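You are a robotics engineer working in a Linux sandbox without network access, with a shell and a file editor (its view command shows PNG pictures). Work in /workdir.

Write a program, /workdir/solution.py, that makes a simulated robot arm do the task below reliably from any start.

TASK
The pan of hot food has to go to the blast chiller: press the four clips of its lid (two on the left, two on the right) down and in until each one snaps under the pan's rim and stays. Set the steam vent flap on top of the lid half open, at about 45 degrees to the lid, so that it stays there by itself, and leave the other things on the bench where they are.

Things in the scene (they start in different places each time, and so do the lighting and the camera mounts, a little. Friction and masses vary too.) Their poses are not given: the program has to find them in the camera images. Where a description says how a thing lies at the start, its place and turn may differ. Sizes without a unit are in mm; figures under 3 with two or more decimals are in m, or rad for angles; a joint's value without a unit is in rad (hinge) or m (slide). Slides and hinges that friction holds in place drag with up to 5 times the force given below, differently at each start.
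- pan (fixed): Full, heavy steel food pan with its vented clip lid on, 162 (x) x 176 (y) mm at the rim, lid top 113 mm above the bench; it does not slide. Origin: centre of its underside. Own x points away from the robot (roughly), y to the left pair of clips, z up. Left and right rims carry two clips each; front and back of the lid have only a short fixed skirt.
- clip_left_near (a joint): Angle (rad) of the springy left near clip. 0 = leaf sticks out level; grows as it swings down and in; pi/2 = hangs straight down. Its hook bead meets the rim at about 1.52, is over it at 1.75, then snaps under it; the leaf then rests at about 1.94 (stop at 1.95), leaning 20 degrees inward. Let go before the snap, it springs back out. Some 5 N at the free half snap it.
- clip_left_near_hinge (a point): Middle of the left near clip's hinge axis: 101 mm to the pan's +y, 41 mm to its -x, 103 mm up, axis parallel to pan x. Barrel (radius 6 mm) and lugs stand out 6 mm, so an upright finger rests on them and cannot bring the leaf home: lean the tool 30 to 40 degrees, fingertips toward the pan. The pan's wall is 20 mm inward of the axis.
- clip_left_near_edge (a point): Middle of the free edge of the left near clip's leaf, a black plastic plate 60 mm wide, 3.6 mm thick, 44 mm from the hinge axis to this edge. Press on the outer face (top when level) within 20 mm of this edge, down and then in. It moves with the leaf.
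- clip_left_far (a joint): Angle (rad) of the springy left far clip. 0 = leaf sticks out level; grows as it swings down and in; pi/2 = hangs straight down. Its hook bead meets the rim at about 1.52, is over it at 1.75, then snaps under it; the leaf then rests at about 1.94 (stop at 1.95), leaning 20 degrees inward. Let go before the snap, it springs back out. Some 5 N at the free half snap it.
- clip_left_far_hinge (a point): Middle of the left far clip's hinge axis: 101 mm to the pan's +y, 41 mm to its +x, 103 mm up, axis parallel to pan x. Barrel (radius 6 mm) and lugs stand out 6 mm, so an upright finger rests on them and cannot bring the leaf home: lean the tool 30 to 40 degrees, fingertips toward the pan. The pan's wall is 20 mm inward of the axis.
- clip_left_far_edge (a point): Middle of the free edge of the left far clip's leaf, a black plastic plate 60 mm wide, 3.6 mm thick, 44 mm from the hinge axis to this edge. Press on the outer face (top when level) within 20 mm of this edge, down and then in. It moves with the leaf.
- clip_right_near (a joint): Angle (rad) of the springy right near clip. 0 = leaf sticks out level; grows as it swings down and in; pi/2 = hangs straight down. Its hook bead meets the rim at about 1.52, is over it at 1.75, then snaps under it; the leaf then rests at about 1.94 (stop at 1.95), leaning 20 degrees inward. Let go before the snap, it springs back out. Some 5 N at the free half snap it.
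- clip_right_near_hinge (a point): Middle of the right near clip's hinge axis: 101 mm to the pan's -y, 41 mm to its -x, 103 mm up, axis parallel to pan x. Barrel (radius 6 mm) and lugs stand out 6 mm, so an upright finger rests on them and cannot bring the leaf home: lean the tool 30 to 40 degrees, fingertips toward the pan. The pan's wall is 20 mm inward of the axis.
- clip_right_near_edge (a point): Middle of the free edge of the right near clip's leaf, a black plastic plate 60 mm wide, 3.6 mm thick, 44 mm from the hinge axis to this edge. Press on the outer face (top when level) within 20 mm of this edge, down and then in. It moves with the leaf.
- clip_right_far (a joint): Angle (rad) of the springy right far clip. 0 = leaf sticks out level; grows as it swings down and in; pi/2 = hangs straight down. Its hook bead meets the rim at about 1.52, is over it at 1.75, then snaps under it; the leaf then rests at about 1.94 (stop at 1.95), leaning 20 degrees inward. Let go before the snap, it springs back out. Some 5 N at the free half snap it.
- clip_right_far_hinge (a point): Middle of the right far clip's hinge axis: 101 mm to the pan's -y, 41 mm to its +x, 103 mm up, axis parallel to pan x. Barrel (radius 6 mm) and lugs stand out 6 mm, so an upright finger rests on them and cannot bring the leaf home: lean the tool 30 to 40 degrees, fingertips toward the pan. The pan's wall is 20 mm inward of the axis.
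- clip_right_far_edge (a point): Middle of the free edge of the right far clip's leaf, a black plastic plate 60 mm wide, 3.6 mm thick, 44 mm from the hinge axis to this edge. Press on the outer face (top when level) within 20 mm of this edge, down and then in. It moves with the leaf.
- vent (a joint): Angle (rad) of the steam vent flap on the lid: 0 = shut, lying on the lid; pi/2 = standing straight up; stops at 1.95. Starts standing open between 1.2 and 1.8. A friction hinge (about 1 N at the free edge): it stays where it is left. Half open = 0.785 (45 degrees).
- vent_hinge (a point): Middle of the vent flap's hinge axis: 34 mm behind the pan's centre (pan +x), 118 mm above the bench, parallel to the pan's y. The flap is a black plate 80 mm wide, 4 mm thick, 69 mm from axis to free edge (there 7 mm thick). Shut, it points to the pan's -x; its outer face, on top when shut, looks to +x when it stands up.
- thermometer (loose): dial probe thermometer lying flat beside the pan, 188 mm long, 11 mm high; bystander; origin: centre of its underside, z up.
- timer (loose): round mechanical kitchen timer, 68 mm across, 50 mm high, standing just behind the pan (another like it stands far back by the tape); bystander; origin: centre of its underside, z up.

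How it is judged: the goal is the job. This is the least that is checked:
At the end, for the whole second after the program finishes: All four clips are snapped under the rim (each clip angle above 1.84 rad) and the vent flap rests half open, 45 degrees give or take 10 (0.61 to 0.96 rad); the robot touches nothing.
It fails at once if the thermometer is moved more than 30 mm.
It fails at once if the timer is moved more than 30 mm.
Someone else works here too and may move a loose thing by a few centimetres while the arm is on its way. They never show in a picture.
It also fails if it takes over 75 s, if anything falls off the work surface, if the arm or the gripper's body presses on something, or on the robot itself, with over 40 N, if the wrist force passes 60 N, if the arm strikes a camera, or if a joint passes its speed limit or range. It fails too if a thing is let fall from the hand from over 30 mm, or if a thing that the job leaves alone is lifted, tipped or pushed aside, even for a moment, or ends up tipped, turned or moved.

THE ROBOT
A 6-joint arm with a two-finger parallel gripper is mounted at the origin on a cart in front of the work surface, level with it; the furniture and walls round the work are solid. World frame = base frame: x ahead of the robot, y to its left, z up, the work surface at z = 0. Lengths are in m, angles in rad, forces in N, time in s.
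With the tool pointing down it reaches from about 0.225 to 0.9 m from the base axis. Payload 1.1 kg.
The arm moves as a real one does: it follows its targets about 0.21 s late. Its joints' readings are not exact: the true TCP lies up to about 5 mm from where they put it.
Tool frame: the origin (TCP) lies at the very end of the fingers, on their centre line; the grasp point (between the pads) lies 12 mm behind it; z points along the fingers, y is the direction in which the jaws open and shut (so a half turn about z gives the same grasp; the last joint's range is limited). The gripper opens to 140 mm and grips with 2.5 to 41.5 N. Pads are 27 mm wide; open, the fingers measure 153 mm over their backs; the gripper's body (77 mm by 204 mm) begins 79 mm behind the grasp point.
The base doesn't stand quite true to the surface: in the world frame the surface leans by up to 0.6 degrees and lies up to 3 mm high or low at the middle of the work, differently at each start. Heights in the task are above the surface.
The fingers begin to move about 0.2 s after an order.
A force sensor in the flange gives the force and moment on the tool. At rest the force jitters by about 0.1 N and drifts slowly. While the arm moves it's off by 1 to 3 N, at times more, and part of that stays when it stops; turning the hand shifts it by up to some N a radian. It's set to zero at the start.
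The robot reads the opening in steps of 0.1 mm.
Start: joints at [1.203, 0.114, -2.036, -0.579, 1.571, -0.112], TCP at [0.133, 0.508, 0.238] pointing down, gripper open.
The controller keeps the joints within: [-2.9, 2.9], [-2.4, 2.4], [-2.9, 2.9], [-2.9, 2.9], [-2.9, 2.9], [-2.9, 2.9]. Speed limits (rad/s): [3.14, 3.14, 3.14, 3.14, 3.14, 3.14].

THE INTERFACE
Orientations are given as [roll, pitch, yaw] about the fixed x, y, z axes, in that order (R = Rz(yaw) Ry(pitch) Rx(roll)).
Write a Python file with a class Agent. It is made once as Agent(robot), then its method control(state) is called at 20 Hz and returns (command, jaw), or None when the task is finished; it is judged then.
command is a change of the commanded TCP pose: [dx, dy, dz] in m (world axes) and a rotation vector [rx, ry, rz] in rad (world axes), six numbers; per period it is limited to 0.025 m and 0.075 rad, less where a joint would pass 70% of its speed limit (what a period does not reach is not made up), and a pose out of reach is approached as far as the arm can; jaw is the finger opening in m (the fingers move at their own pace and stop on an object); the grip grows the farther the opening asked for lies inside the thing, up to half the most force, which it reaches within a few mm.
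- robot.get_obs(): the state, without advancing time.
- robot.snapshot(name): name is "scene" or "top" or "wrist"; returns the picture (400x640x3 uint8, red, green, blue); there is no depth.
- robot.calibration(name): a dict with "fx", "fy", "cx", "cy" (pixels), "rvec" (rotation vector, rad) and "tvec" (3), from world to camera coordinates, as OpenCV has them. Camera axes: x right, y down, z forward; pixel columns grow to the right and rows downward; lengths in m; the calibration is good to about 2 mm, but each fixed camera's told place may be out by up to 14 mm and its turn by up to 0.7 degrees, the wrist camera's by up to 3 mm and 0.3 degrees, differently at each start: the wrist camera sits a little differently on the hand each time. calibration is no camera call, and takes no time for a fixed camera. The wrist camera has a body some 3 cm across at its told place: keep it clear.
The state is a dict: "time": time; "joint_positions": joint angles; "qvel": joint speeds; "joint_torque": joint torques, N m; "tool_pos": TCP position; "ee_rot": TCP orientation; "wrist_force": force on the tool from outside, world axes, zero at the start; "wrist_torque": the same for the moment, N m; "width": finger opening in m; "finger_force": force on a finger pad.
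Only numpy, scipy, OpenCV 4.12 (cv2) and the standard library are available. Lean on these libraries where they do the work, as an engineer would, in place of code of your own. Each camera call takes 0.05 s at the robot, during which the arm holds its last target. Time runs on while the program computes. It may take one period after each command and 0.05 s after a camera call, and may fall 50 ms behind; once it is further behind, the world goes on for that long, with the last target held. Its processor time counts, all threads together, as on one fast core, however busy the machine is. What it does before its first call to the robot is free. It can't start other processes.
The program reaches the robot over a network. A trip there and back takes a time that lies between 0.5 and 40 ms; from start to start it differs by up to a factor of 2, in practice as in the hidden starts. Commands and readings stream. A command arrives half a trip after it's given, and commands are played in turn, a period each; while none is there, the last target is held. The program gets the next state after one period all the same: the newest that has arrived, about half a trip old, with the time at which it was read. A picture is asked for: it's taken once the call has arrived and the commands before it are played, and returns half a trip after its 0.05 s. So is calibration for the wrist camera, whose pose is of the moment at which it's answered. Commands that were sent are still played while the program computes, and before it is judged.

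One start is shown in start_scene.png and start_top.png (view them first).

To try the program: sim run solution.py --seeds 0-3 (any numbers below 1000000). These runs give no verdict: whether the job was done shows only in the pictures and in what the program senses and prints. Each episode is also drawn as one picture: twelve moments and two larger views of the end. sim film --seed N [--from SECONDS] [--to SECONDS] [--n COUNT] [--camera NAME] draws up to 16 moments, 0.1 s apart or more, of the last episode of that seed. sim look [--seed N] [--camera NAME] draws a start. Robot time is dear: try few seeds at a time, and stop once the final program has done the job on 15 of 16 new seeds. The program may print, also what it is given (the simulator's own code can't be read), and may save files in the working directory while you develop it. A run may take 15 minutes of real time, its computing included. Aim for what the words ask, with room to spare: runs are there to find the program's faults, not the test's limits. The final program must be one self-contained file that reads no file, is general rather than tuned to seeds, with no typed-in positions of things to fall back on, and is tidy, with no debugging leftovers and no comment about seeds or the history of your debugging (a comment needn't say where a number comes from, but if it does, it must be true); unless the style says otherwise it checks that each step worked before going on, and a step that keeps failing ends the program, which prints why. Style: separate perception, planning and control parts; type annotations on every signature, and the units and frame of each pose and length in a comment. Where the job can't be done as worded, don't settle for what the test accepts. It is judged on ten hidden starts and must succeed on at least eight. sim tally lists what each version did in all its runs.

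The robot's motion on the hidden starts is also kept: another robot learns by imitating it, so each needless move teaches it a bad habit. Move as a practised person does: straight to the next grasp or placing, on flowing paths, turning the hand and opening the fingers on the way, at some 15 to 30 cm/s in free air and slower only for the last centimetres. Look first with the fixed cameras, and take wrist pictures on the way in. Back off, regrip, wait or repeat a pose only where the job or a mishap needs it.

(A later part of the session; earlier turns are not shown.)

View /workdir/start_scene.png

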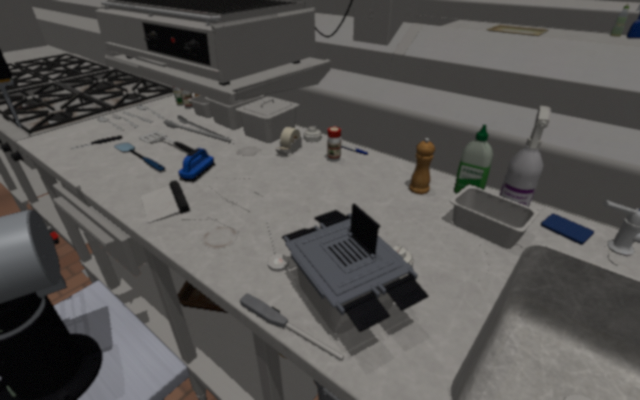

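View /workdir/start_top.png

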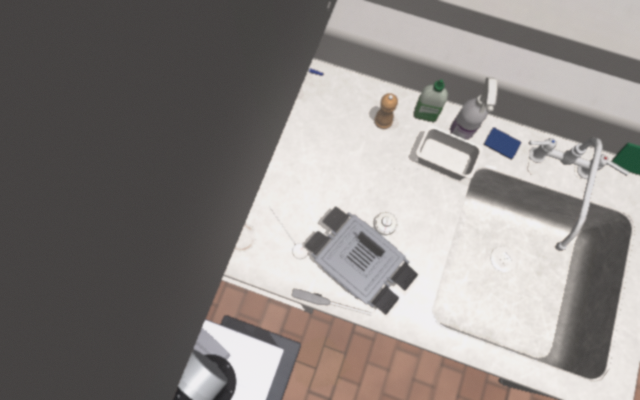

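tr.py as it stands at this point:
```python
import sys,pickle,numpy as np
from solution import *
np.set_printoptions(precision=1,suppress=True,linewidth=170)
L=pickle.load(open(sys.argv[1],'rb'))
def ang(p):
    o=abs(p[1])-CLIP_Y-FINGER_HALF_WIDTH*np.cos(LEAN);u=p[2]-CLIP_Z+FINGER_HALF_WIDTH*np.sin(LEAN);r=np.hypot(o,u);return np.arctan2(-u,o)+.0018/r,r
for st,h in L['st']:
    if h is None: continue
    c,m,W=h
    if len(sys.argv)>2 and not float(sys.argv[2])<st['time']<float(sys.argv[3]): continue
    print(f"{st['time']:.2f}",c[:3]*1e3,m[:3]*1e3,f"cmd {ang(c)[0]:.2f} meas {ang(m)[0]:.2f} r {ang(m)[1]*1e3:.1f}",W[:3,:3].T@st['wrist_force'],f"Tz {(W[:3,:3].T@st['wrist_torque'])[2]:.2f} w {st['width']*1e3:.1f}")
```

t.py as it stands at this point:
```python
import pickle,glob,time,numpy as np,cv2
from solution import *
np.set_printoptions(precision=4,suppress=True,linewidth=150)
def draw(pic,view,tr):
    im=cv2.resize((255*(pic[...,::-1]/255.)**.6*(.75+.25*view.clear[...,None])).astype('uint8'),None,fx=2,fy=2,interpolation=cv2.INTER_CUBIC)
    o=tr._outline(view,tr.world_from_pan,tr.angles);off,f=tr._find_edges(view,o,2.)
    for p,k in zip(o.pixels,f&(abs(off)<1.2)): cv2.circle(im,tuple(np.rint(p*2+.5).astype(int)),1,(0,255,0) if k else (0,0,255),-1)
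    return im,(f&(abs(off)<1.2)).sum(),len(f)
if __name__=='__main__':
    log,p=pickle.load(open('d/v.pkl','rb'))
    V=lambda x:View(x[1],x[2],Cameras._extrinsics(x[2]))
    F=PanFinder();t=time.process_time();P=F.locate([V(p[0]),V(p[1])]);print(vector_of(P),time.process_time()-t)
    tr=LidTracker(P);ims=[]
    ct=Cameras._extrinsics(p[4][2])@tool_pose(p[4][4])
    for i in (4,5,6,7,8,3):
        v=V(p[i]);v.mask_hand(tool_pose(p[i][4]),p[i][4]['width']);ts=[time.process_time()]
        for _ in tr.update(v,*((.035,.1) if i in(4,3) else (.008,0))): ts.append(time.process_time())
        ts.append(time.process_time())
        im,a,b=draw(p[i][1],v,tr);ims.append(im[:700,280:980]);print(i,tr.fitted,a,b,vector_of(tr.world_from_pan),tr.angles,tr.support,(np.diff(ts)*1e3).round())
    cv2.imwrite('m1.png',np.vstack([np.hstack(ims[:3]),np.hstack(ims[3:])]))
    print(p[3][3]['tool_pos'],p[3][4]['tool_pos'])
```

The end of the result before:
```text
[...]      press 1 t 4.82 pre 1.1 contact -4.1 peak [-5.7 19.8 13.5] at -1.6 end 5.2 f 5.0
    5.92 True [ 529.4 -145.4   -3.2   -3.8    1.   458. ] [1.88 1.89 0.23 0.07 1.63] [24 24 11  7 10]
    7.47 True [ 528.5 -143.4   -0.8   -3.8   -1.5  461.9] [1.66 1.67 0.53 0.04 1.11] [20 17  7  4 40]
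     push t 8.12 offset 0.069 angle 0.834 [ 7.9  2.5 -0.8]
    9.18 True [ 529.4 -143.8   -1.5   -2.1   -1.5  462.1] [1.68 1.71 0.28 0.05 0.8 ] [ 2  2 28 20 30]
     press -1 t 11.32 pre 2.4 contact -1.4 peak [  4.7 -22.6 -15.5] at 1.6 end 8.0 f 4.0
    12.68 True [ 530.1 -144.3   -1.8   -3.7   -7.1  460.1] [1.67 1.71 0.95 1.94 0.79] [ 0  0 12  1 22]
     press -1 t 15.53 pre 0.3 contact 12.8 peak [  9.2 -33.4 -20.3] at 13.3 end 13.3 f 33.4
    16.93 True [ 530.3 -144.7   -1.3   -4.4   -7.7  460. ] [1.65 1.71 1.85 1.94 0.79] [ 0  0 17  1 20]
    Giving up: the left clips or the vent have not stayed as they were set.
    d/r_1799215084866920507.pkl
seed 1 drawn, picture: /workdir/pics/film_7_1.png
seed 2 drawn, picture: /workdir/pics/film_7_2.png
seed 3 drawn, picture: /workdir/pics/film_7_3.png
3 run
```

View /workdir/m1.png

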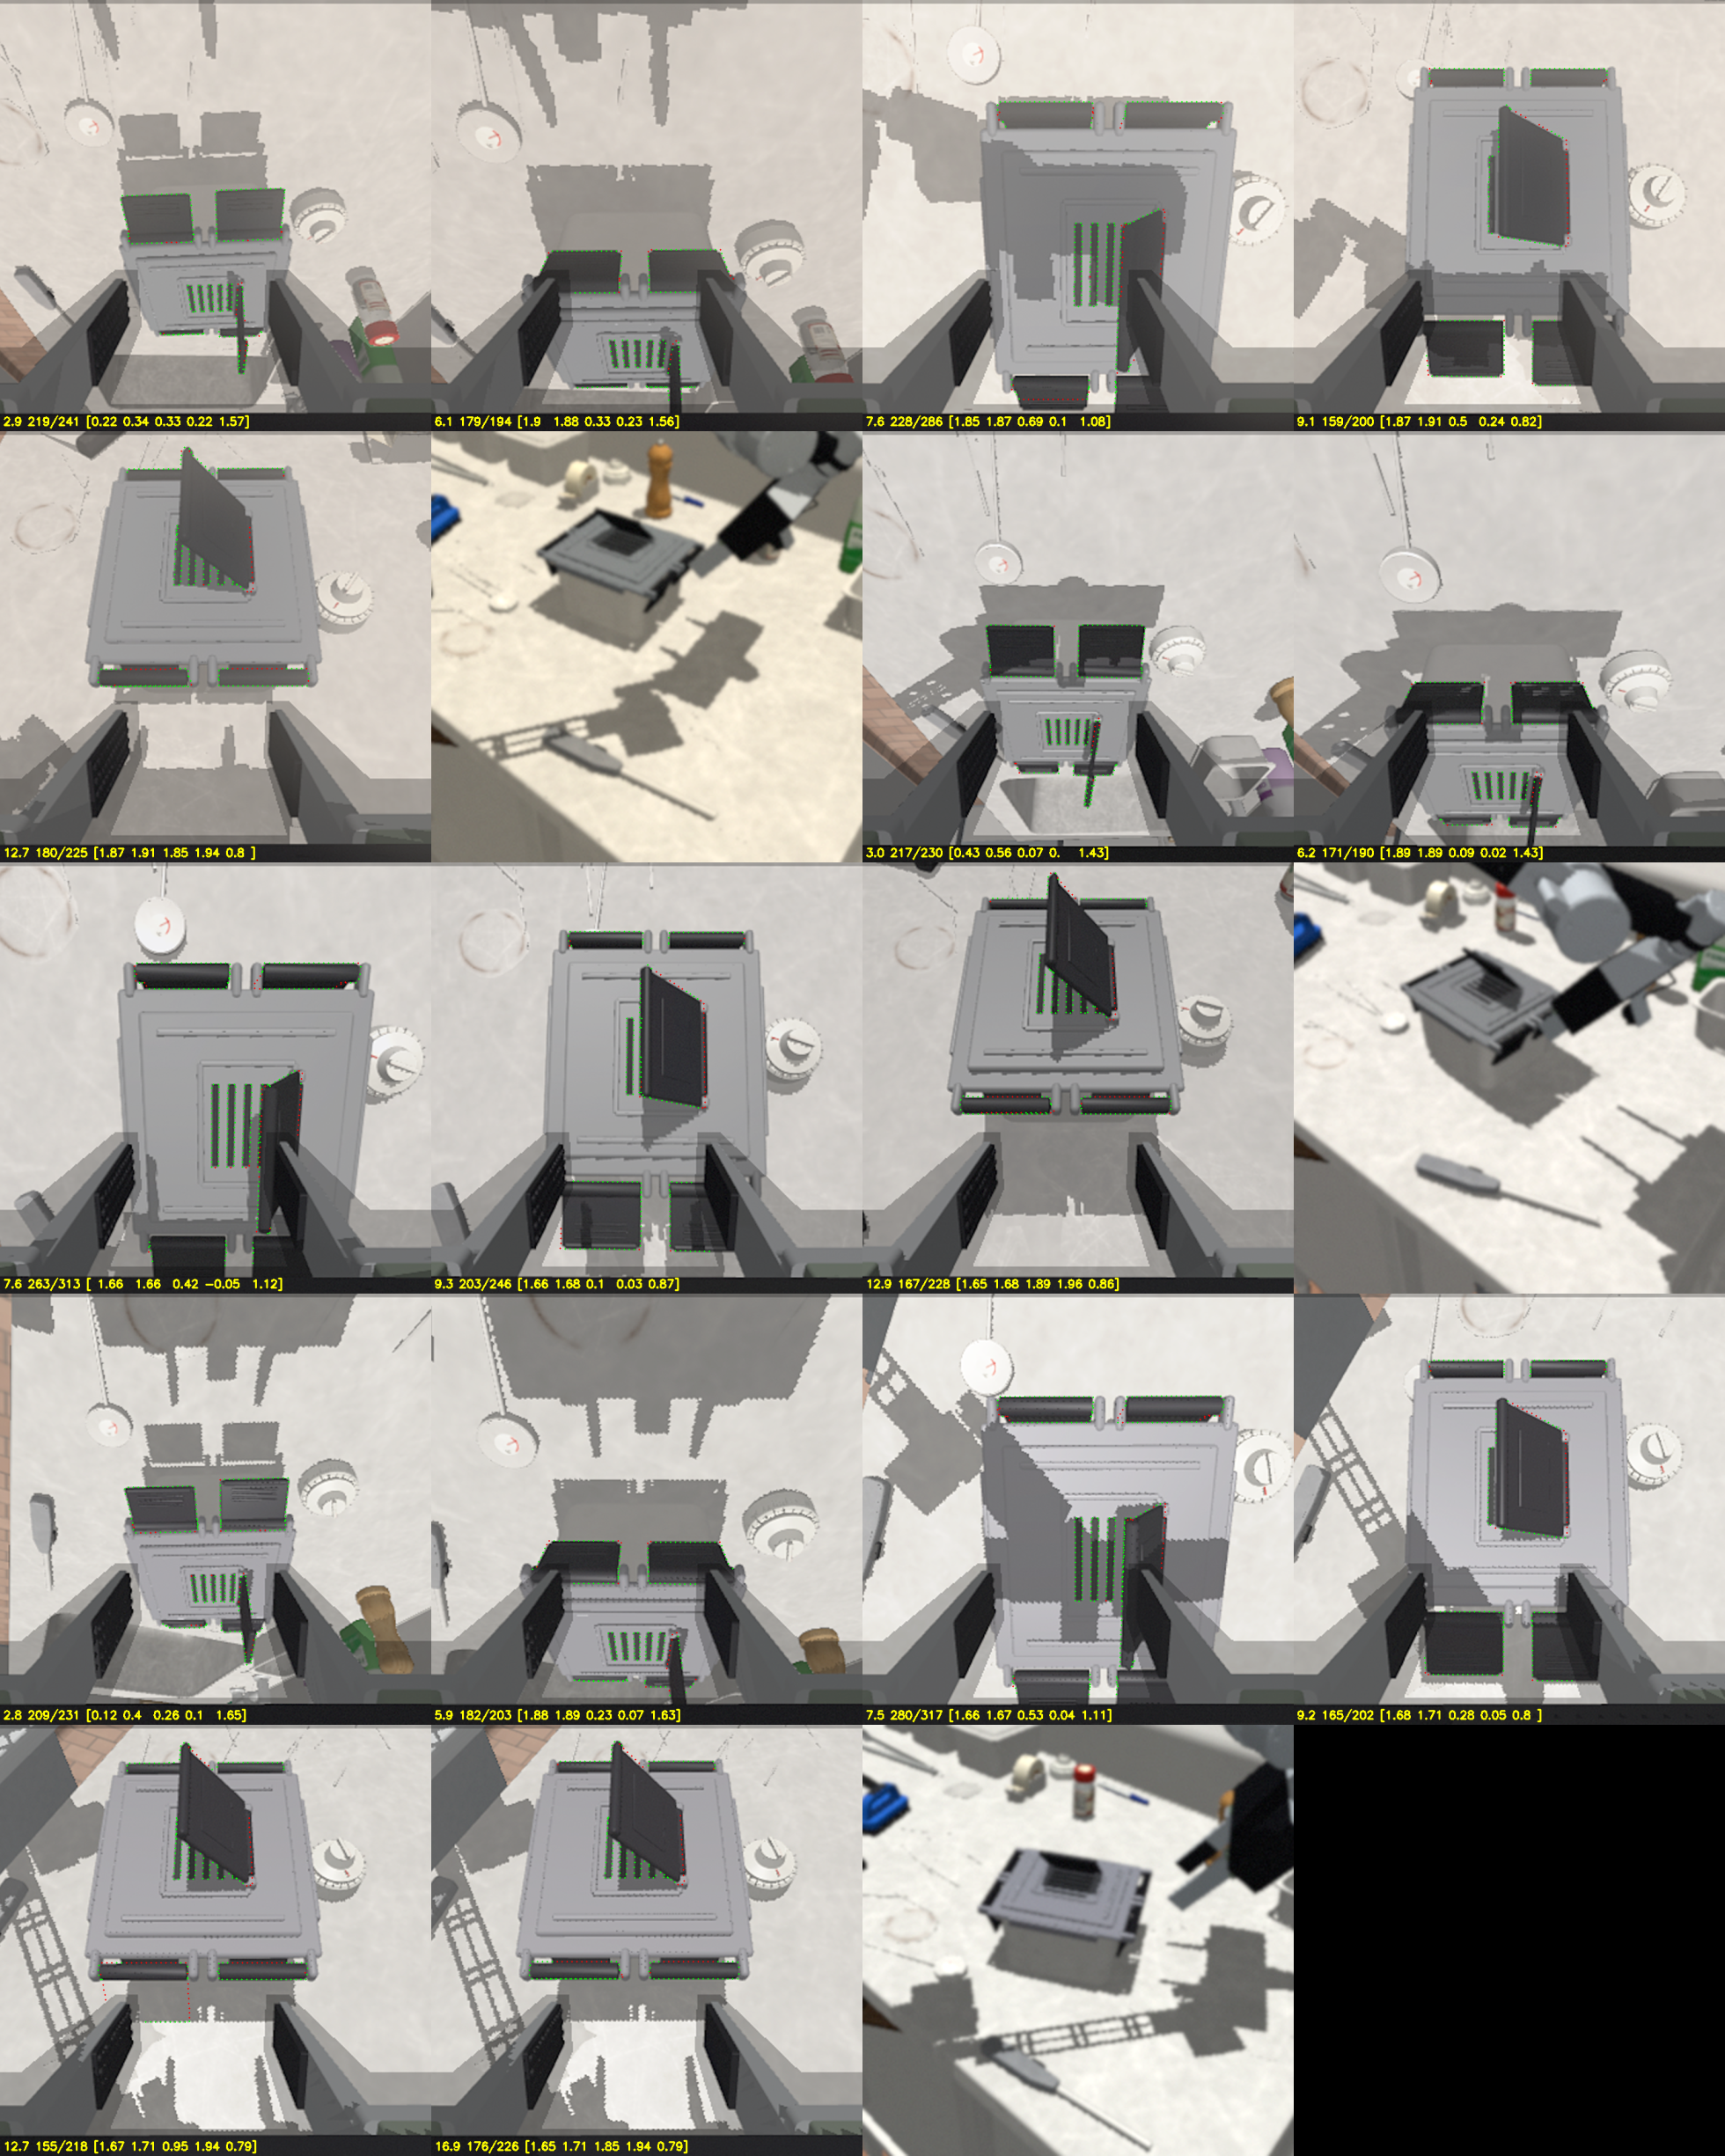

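```bash
cd /workdir; F=($(ls d/r_*|tail -3)); python tr.py ${F[1]} 4.5 5.5; echo; python tr.py ${F[1]} 6.9 8.8; python - <<'E'
import glob,pickle
from t import *
ims=[]
for f in sorted(glob.glob('d/r_*'))[-2:]:
    L=pickle.load(open(f,'rb'))
    for r in L['looks'][2:5]:
        v=View(r['pic'],*r['args']);v.clear=r['clear'].astype('f');tr=LidTracker(r['pose']);tr.angles=r['ang']
        c=v.project(r['pose'],np.array([.015,0,.14]));x,y=int(c[0]-60),max(0,int(c[1]-85))
        im=cv2.resize((255*(r['pic'][y:y+170,x:x+120,::-1]/255.)**.5).astype('uint8'),None,fx=5,fy=5,interpolation=cv2.INTER_CUBIC)
        o=tr._outline(v,r['pose'],r['ang'],[VENT])
        for p in o.pixels: cv2.circle(im,tuple(np.rint((p-[x,y])*5+2).astype(int)),2,(0,0,255),-1)
        ims.append(im)
cv2.imwrite('m1.png',np.vstack([np.hstack(ims[:3]),np.hstack(ims[3:])]))
E
```

View /workdir/m1.png

```text
4.53 [  0.  111.8  60.9] [  0.6 117.7  63. ] cmd 1.62 meas 1.44 r 32.4 [-0.5  3.   2.8] Tz -0.01 w 75.5
4.58 [  0.  110.5  60.9] [  0.7 117.   62.8] cmd 1.66 meas 1.47 r 32.5 [-2.   8.   5.9] Tz -0.28 w 75.5
4.62 [  0.  109.2  60.9] [  0.8 116.7  62.7] cmd 1.70 meas 1.47 r 32.5 [-3.6 10.   7.4] Tz -0.49 w 75.5
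4.67 [  0.  107.7  60.9] [  0.8 116.4  62.7] cmd 1.74 meas 1.48 r 32.5 [-4.8 12.1  9.2] Tz -0.64 w 75.5
4.72 [  0.  106.3  60.9] [  0.8 116.1  62.6] cmd 1.78 meas 1.49 r 32.6 [-5.7 14.3 10.6] Tz -0.83 w 75.5
4.78 [  0.  104.7  60.9] [  0.9 115.8  62.5] cmd 1.83 meas 1.50 r 32.6 [-6.5 16.8 11.8] Tz -0.99 w 75.5
4.83 [  0.  103.1  60.9] [  0.9 115.4  62.5] cmd 1.87 meas 1.52 r 32.6 [-8.4 19.5 13.3] Tz -1.17 w 75.5
4.88 [  0.  101.5  60.9] [  0.9 114.8  62.4] cmd 1.91 meas 1.53 r 32.6 [-8.7 20.5 14.5] Tz -1.23 w 75.5
4.92 [ 0.  99.9 60.9] [  0.9 114.1  62.4] cmd 1.96 meas 1.55 r 32.6 [-9.6 21.2 14.3] Tz -1.22 w 75.5
4.97 [ 0.  98.3 60.9] [  0.9 113.   62.4] cmd 2.00 meas 1.59 r 32.5 [-9.1 20.6 13.1] Tz -1.17 w 75.5
5.03 [ 0.  96.7 60.9] [  0.9 111.3  62.4] cmd 2.04 meas 1.64 r 32.5 [-7.1 17.5 10.4] Tz -0.88 w 75.5
5.08 [ 0.  95.1 60.9] [  0.9 108.2  62.6] cmd 2.08 meas 1.74 r 32.5 [-1.6  8.4  4. ] Tz -0.24 w 75.5
5.12 [ 0.  95.9 61.1] [  0.6 103.9  62.5] cmd 2.06 meas 1.86 r 33.4 [0.5 0.3 0. ] Tz 0.03 w 75.5
5.17 [ 0.  98.2 61.7] [  0.6 102.7  61.9] cmd 2.01 meas 1.89 r 34.2 [-3.2 13.6  5.8] Tz -0.27 w 75.5
5.22 [  0.  101.7  62.8] [  0.7 102.6  61.8] cmd 1.93 meas 1.89 r 34.3 [-4.  15.1  6.7] Tz -0.34 w 75.5
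5.28 [  0.  106.1  64.2] [  0.7 102.6  61.8] cmd 1.81 meas 1.89 r 34.3 [-3.6 14.5  6.3] Tz -0.34 w 75.5
5.33 [  0.  111.   65.9] [  0.5 102.8  61.9] cmd 1.66 meas 1.89 r 34.1 [1.4 9.6 1.9] Tz 0.33 w 75.5
5.38 [  0.  116.2  68. ] [  0.1 103.2  62.2] cmd 1.48 meas 1.88 r 33.8 [ 3.1  4.  -2. ] Tz 0.58 w 75.5
5.42 [  0.  121.3  70.3] [ -0.7 104.   62.6] cmd 1.27 meas 1.86 r 33.2 [ 0.   0.9 -0.1] Tz 0.01 w 75.5
5.47 [  0.  126.1  72.8] [ -1.4 106.4  63.4] cmd 1.06 meas 1.80 r 31.9 [ 0.2 -0.3 -0.6] Tz -0.01 w 75.5

6.94 [  2.6   0.  172.5] [  3.2  29.2 176.5] cmd -2.52 meas -2.35 r 116.1 [0.8 0.3 0.5] Tz 0.02 w 75.5
6.99 [  0.5   0.  171.9] [  3.1  20.6 176.1] cmd -2.52 meas -2.40 r 122.1 [ 0.5 -1.2  0.4] Tz -0.00 w 75.5
7.04 [ -4.3   0.  171.4] [  2.9  13.8 175.6] cmd -2.53 meas -2.44 r 127.0 [ 0.1  0.2 -0.2] Tz 0.01 w 75.5
7.09 [ -9.2   0.  170.8] [  2.5   8.9 175.3] cmd -2.53 meas -2.46 r 130.6 [ 0.6 -0.6  0.9] Tz 0.01 w 75.5
7.14 [-13.1   0.  170.1] [  0.8   5.9 174.3] cmd -2.54 meas -2.48 r 132.4 [2.  0.3 0.7] Tz 0.02 w 75.5
7.19 [-17.1   0.  169.3] [ -2.    4.1 173.1] cmd -2.54 meas -2.50 r 133.1 [ 0.6 -0.   0.2] Tz -0.00 w 75.5
7.24 [-21.    0.  168.2] [ -5.5   3.2 172.1] cmd -2.55 meas -2.51 r 133.3 [ 0.5 -0.4  0.2] Tz -0.00 w 75.5
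7.29 [-25.2   0.  166.5] [ -9.1   2.6 171.3] cmd -2.56 meas -2.52 r 133.3 [ 0.2 -0.5  0.4] Tz 0.01 w 75.5
7.34 [-28.6   0.  164.9] [-12.7   2.4 170.7] cmd -2.57 meas -2.52 r 133.1 [1.1 1.  0. ] Tz 0.04 w 75.5
7.39 [-30.4   0.  163.8] [-16.1   2.3 170.1] cmd -2.58 meas -2.53 r 132.8 [1.5 1.5 0.3] Tz 0.05 w 75.5
7.44 [-31.9   0.  162.9] [-19.6   2.2 169.2] cmd -2.58 meas -2.53 r 132.5 [1.6 0.6 1.1] Tz 0.05 w 75.5
7.49 [-33.1   0.  162.1] [-22.9   1.9 168. ] cmd -2.59 meas -2.54 r 132.0 [1.3 1.  1.1] Tz 0.05 w 75.5
7.54 [-34.2   0.  161.4] [-25.7   1.8 166.8] cmd -2.59 meas -2.55 r 131.5 [1.  0.9 1.7] Tz 0.04 w 75.5
7.59 [-35.2   0.  160.7] [-27.9   1.6 165.8] cmd -2.60 meas -2.56 r 131.0 [1.6 1.2 2.4] Tz 0.05 w 75.5
7.70 [-36.1   0.  160.1] [-31.6   1.3 163.6] cmd -2.60 meas -2.57 r 130.1 [1.3 1.4 1.4] Tz 0.06 w 75.5
7.75 [-36.9   0.  159.5] [-32.7   1.3 162.9] cmd -2.60 meas -2.58 r 129.8 [1.3 1.6 1.8] Tz 0.06 w 75.5
7.80 [-37.6   0.  158.9] [-33.6   1.2 162.4] cmd -2.61 meas -2.58 r 129.6 [1.  1.9 2.2] Tz 0.09 w 75.5
7.85 [-38.4   0.  158.2] [-34.1  -0.1 161.4] cmd -2.61 meas -2.59 r 130.0 [0.9 1.8 2.5] Tz 0.06 w 75.5
7.90 [-39.1   0.  157.5] [-34.8  -1.  160.5] cmd -2.62 meas -2.59 r 128.8 [0.6 1.3 2.8] Tz 0.06 w 75.5
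7.95 [-40.    0.  156.7] [-35.5  -1.5 159.8] cmd -2.62 meas -2.60 r 128.0 [1.5 0.2 2.5] Tz -0.01 w 75.5
8.00 [-40.9   0.  155.8] [-36.4  -1.9 159.1] cmd -2.63 meas -2.60 r 127.3 [ 3.3 -0.7  1.3] Tz -0.02 w 75.5
8.05 [-41.8   0.  154.8] [-37.3  -2.1 158.4] cmd -2.64 meas -2.60 r 126.8 [ 3.8 -1.   0.7] Tz -0.03 w 75.6
8.10 [-42.8   0.  153.6] [-38.3  -2.2 157.8] cmd -2.64 meas -2.61 r 126.4 [ 4.1 -2.2  1.3] Tz -0.08 w 75.6
8.15 [-43.8   0.  152.4] [-39.1  -2.2 157.2] cmd -2.65 meas -2.61 r 126.1 [ 4.1 -2.9  1.1] Tz -0.10 w 75.6
8.20 [-44.8   0.  151.1] [-39.9  -2.1 156.5] cmd -2.66 meas -2.62 r 125.8 [ 4.2 -3.1  1.3] Tz -0.12 w 75.6
8.25 [-45.8   0.  149.9] [-40.8  -2.  155.8] cmd -2.67 meas -2.62 r 125.5 [ 3.5 -3.6  2.1] Tz -0.14 w 75.6
8.30 [-45.2   0.  150.5] [-41.6  -1.9 155. ] cmd -2.67 meas -2.63 r 125.3 [ 3.  -4.   3.1] Tz -0.16 w 75.6
8.35 [-43.8   0.  152.1] [-42.3  -1.8 154.3] cmd -2.65 meas -2.63 r 125.0 [ 3.  -4.5  3.9] Tz -0.17 w 75.6
8.40 [-41.8   0.  154.4] [-42.8  -1.8 153.8] cmd -2.64 meas -2.64 r 124.8 [ 3.3 -5.1  3.8] Tz -0.19 w 75.6
8.45 [-39.3   0.  157.1] [-42.9  -1.8 153.8] cmd -2.62 meas -2.64 r 124.8 [ 4.  -4.4  2.9] Tz -0.15 w 75.6
8.50 [-36.7   0.  160. ] [-42.9  -1.7 153.9] cmd -2.60 meas -2.64 r 124.9 [ 3.5 -3.7  1.8] Tz -0.14 w 75.6
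8.55 [-34.1   0.  162.7] [-42.9  -1.  154.1] cmd -2.58 meas -2.64 r 125.6 [ 1.4 -1.6  0.4] Tz -0.06 w 75.5
8.60 [-31.9   0.  164.9] [-42.3  -0.3 154.9] cmd -2.57 meas -2.63 r 126.6 [ 1.1 -1.3 -0.4] Tz -0.03 w 75.5
8.65 [-30.   -0.9 166.6] [-40.5   0.3 156.6] cmd -2.55 meas -2.62 r 127.4 [ 0.5 -0.6 -0.1] Tz 0.00 w 75.5
8.70 [-28.2  -5.  168.3] [-38.3   0.7 158.8] cmd -2.53 meas -2.61 r 128.2 [-0.1  0.  -0.7] Tz 0.00 w 75.5
8.75 [-26.4 -11.7 170.1] [-35.7   0.8 161.3] cmd -2.48 meas -2.59 r 129.3 [ 0.7  0.1 -1.1] Tz -0.00 w 75.5
```

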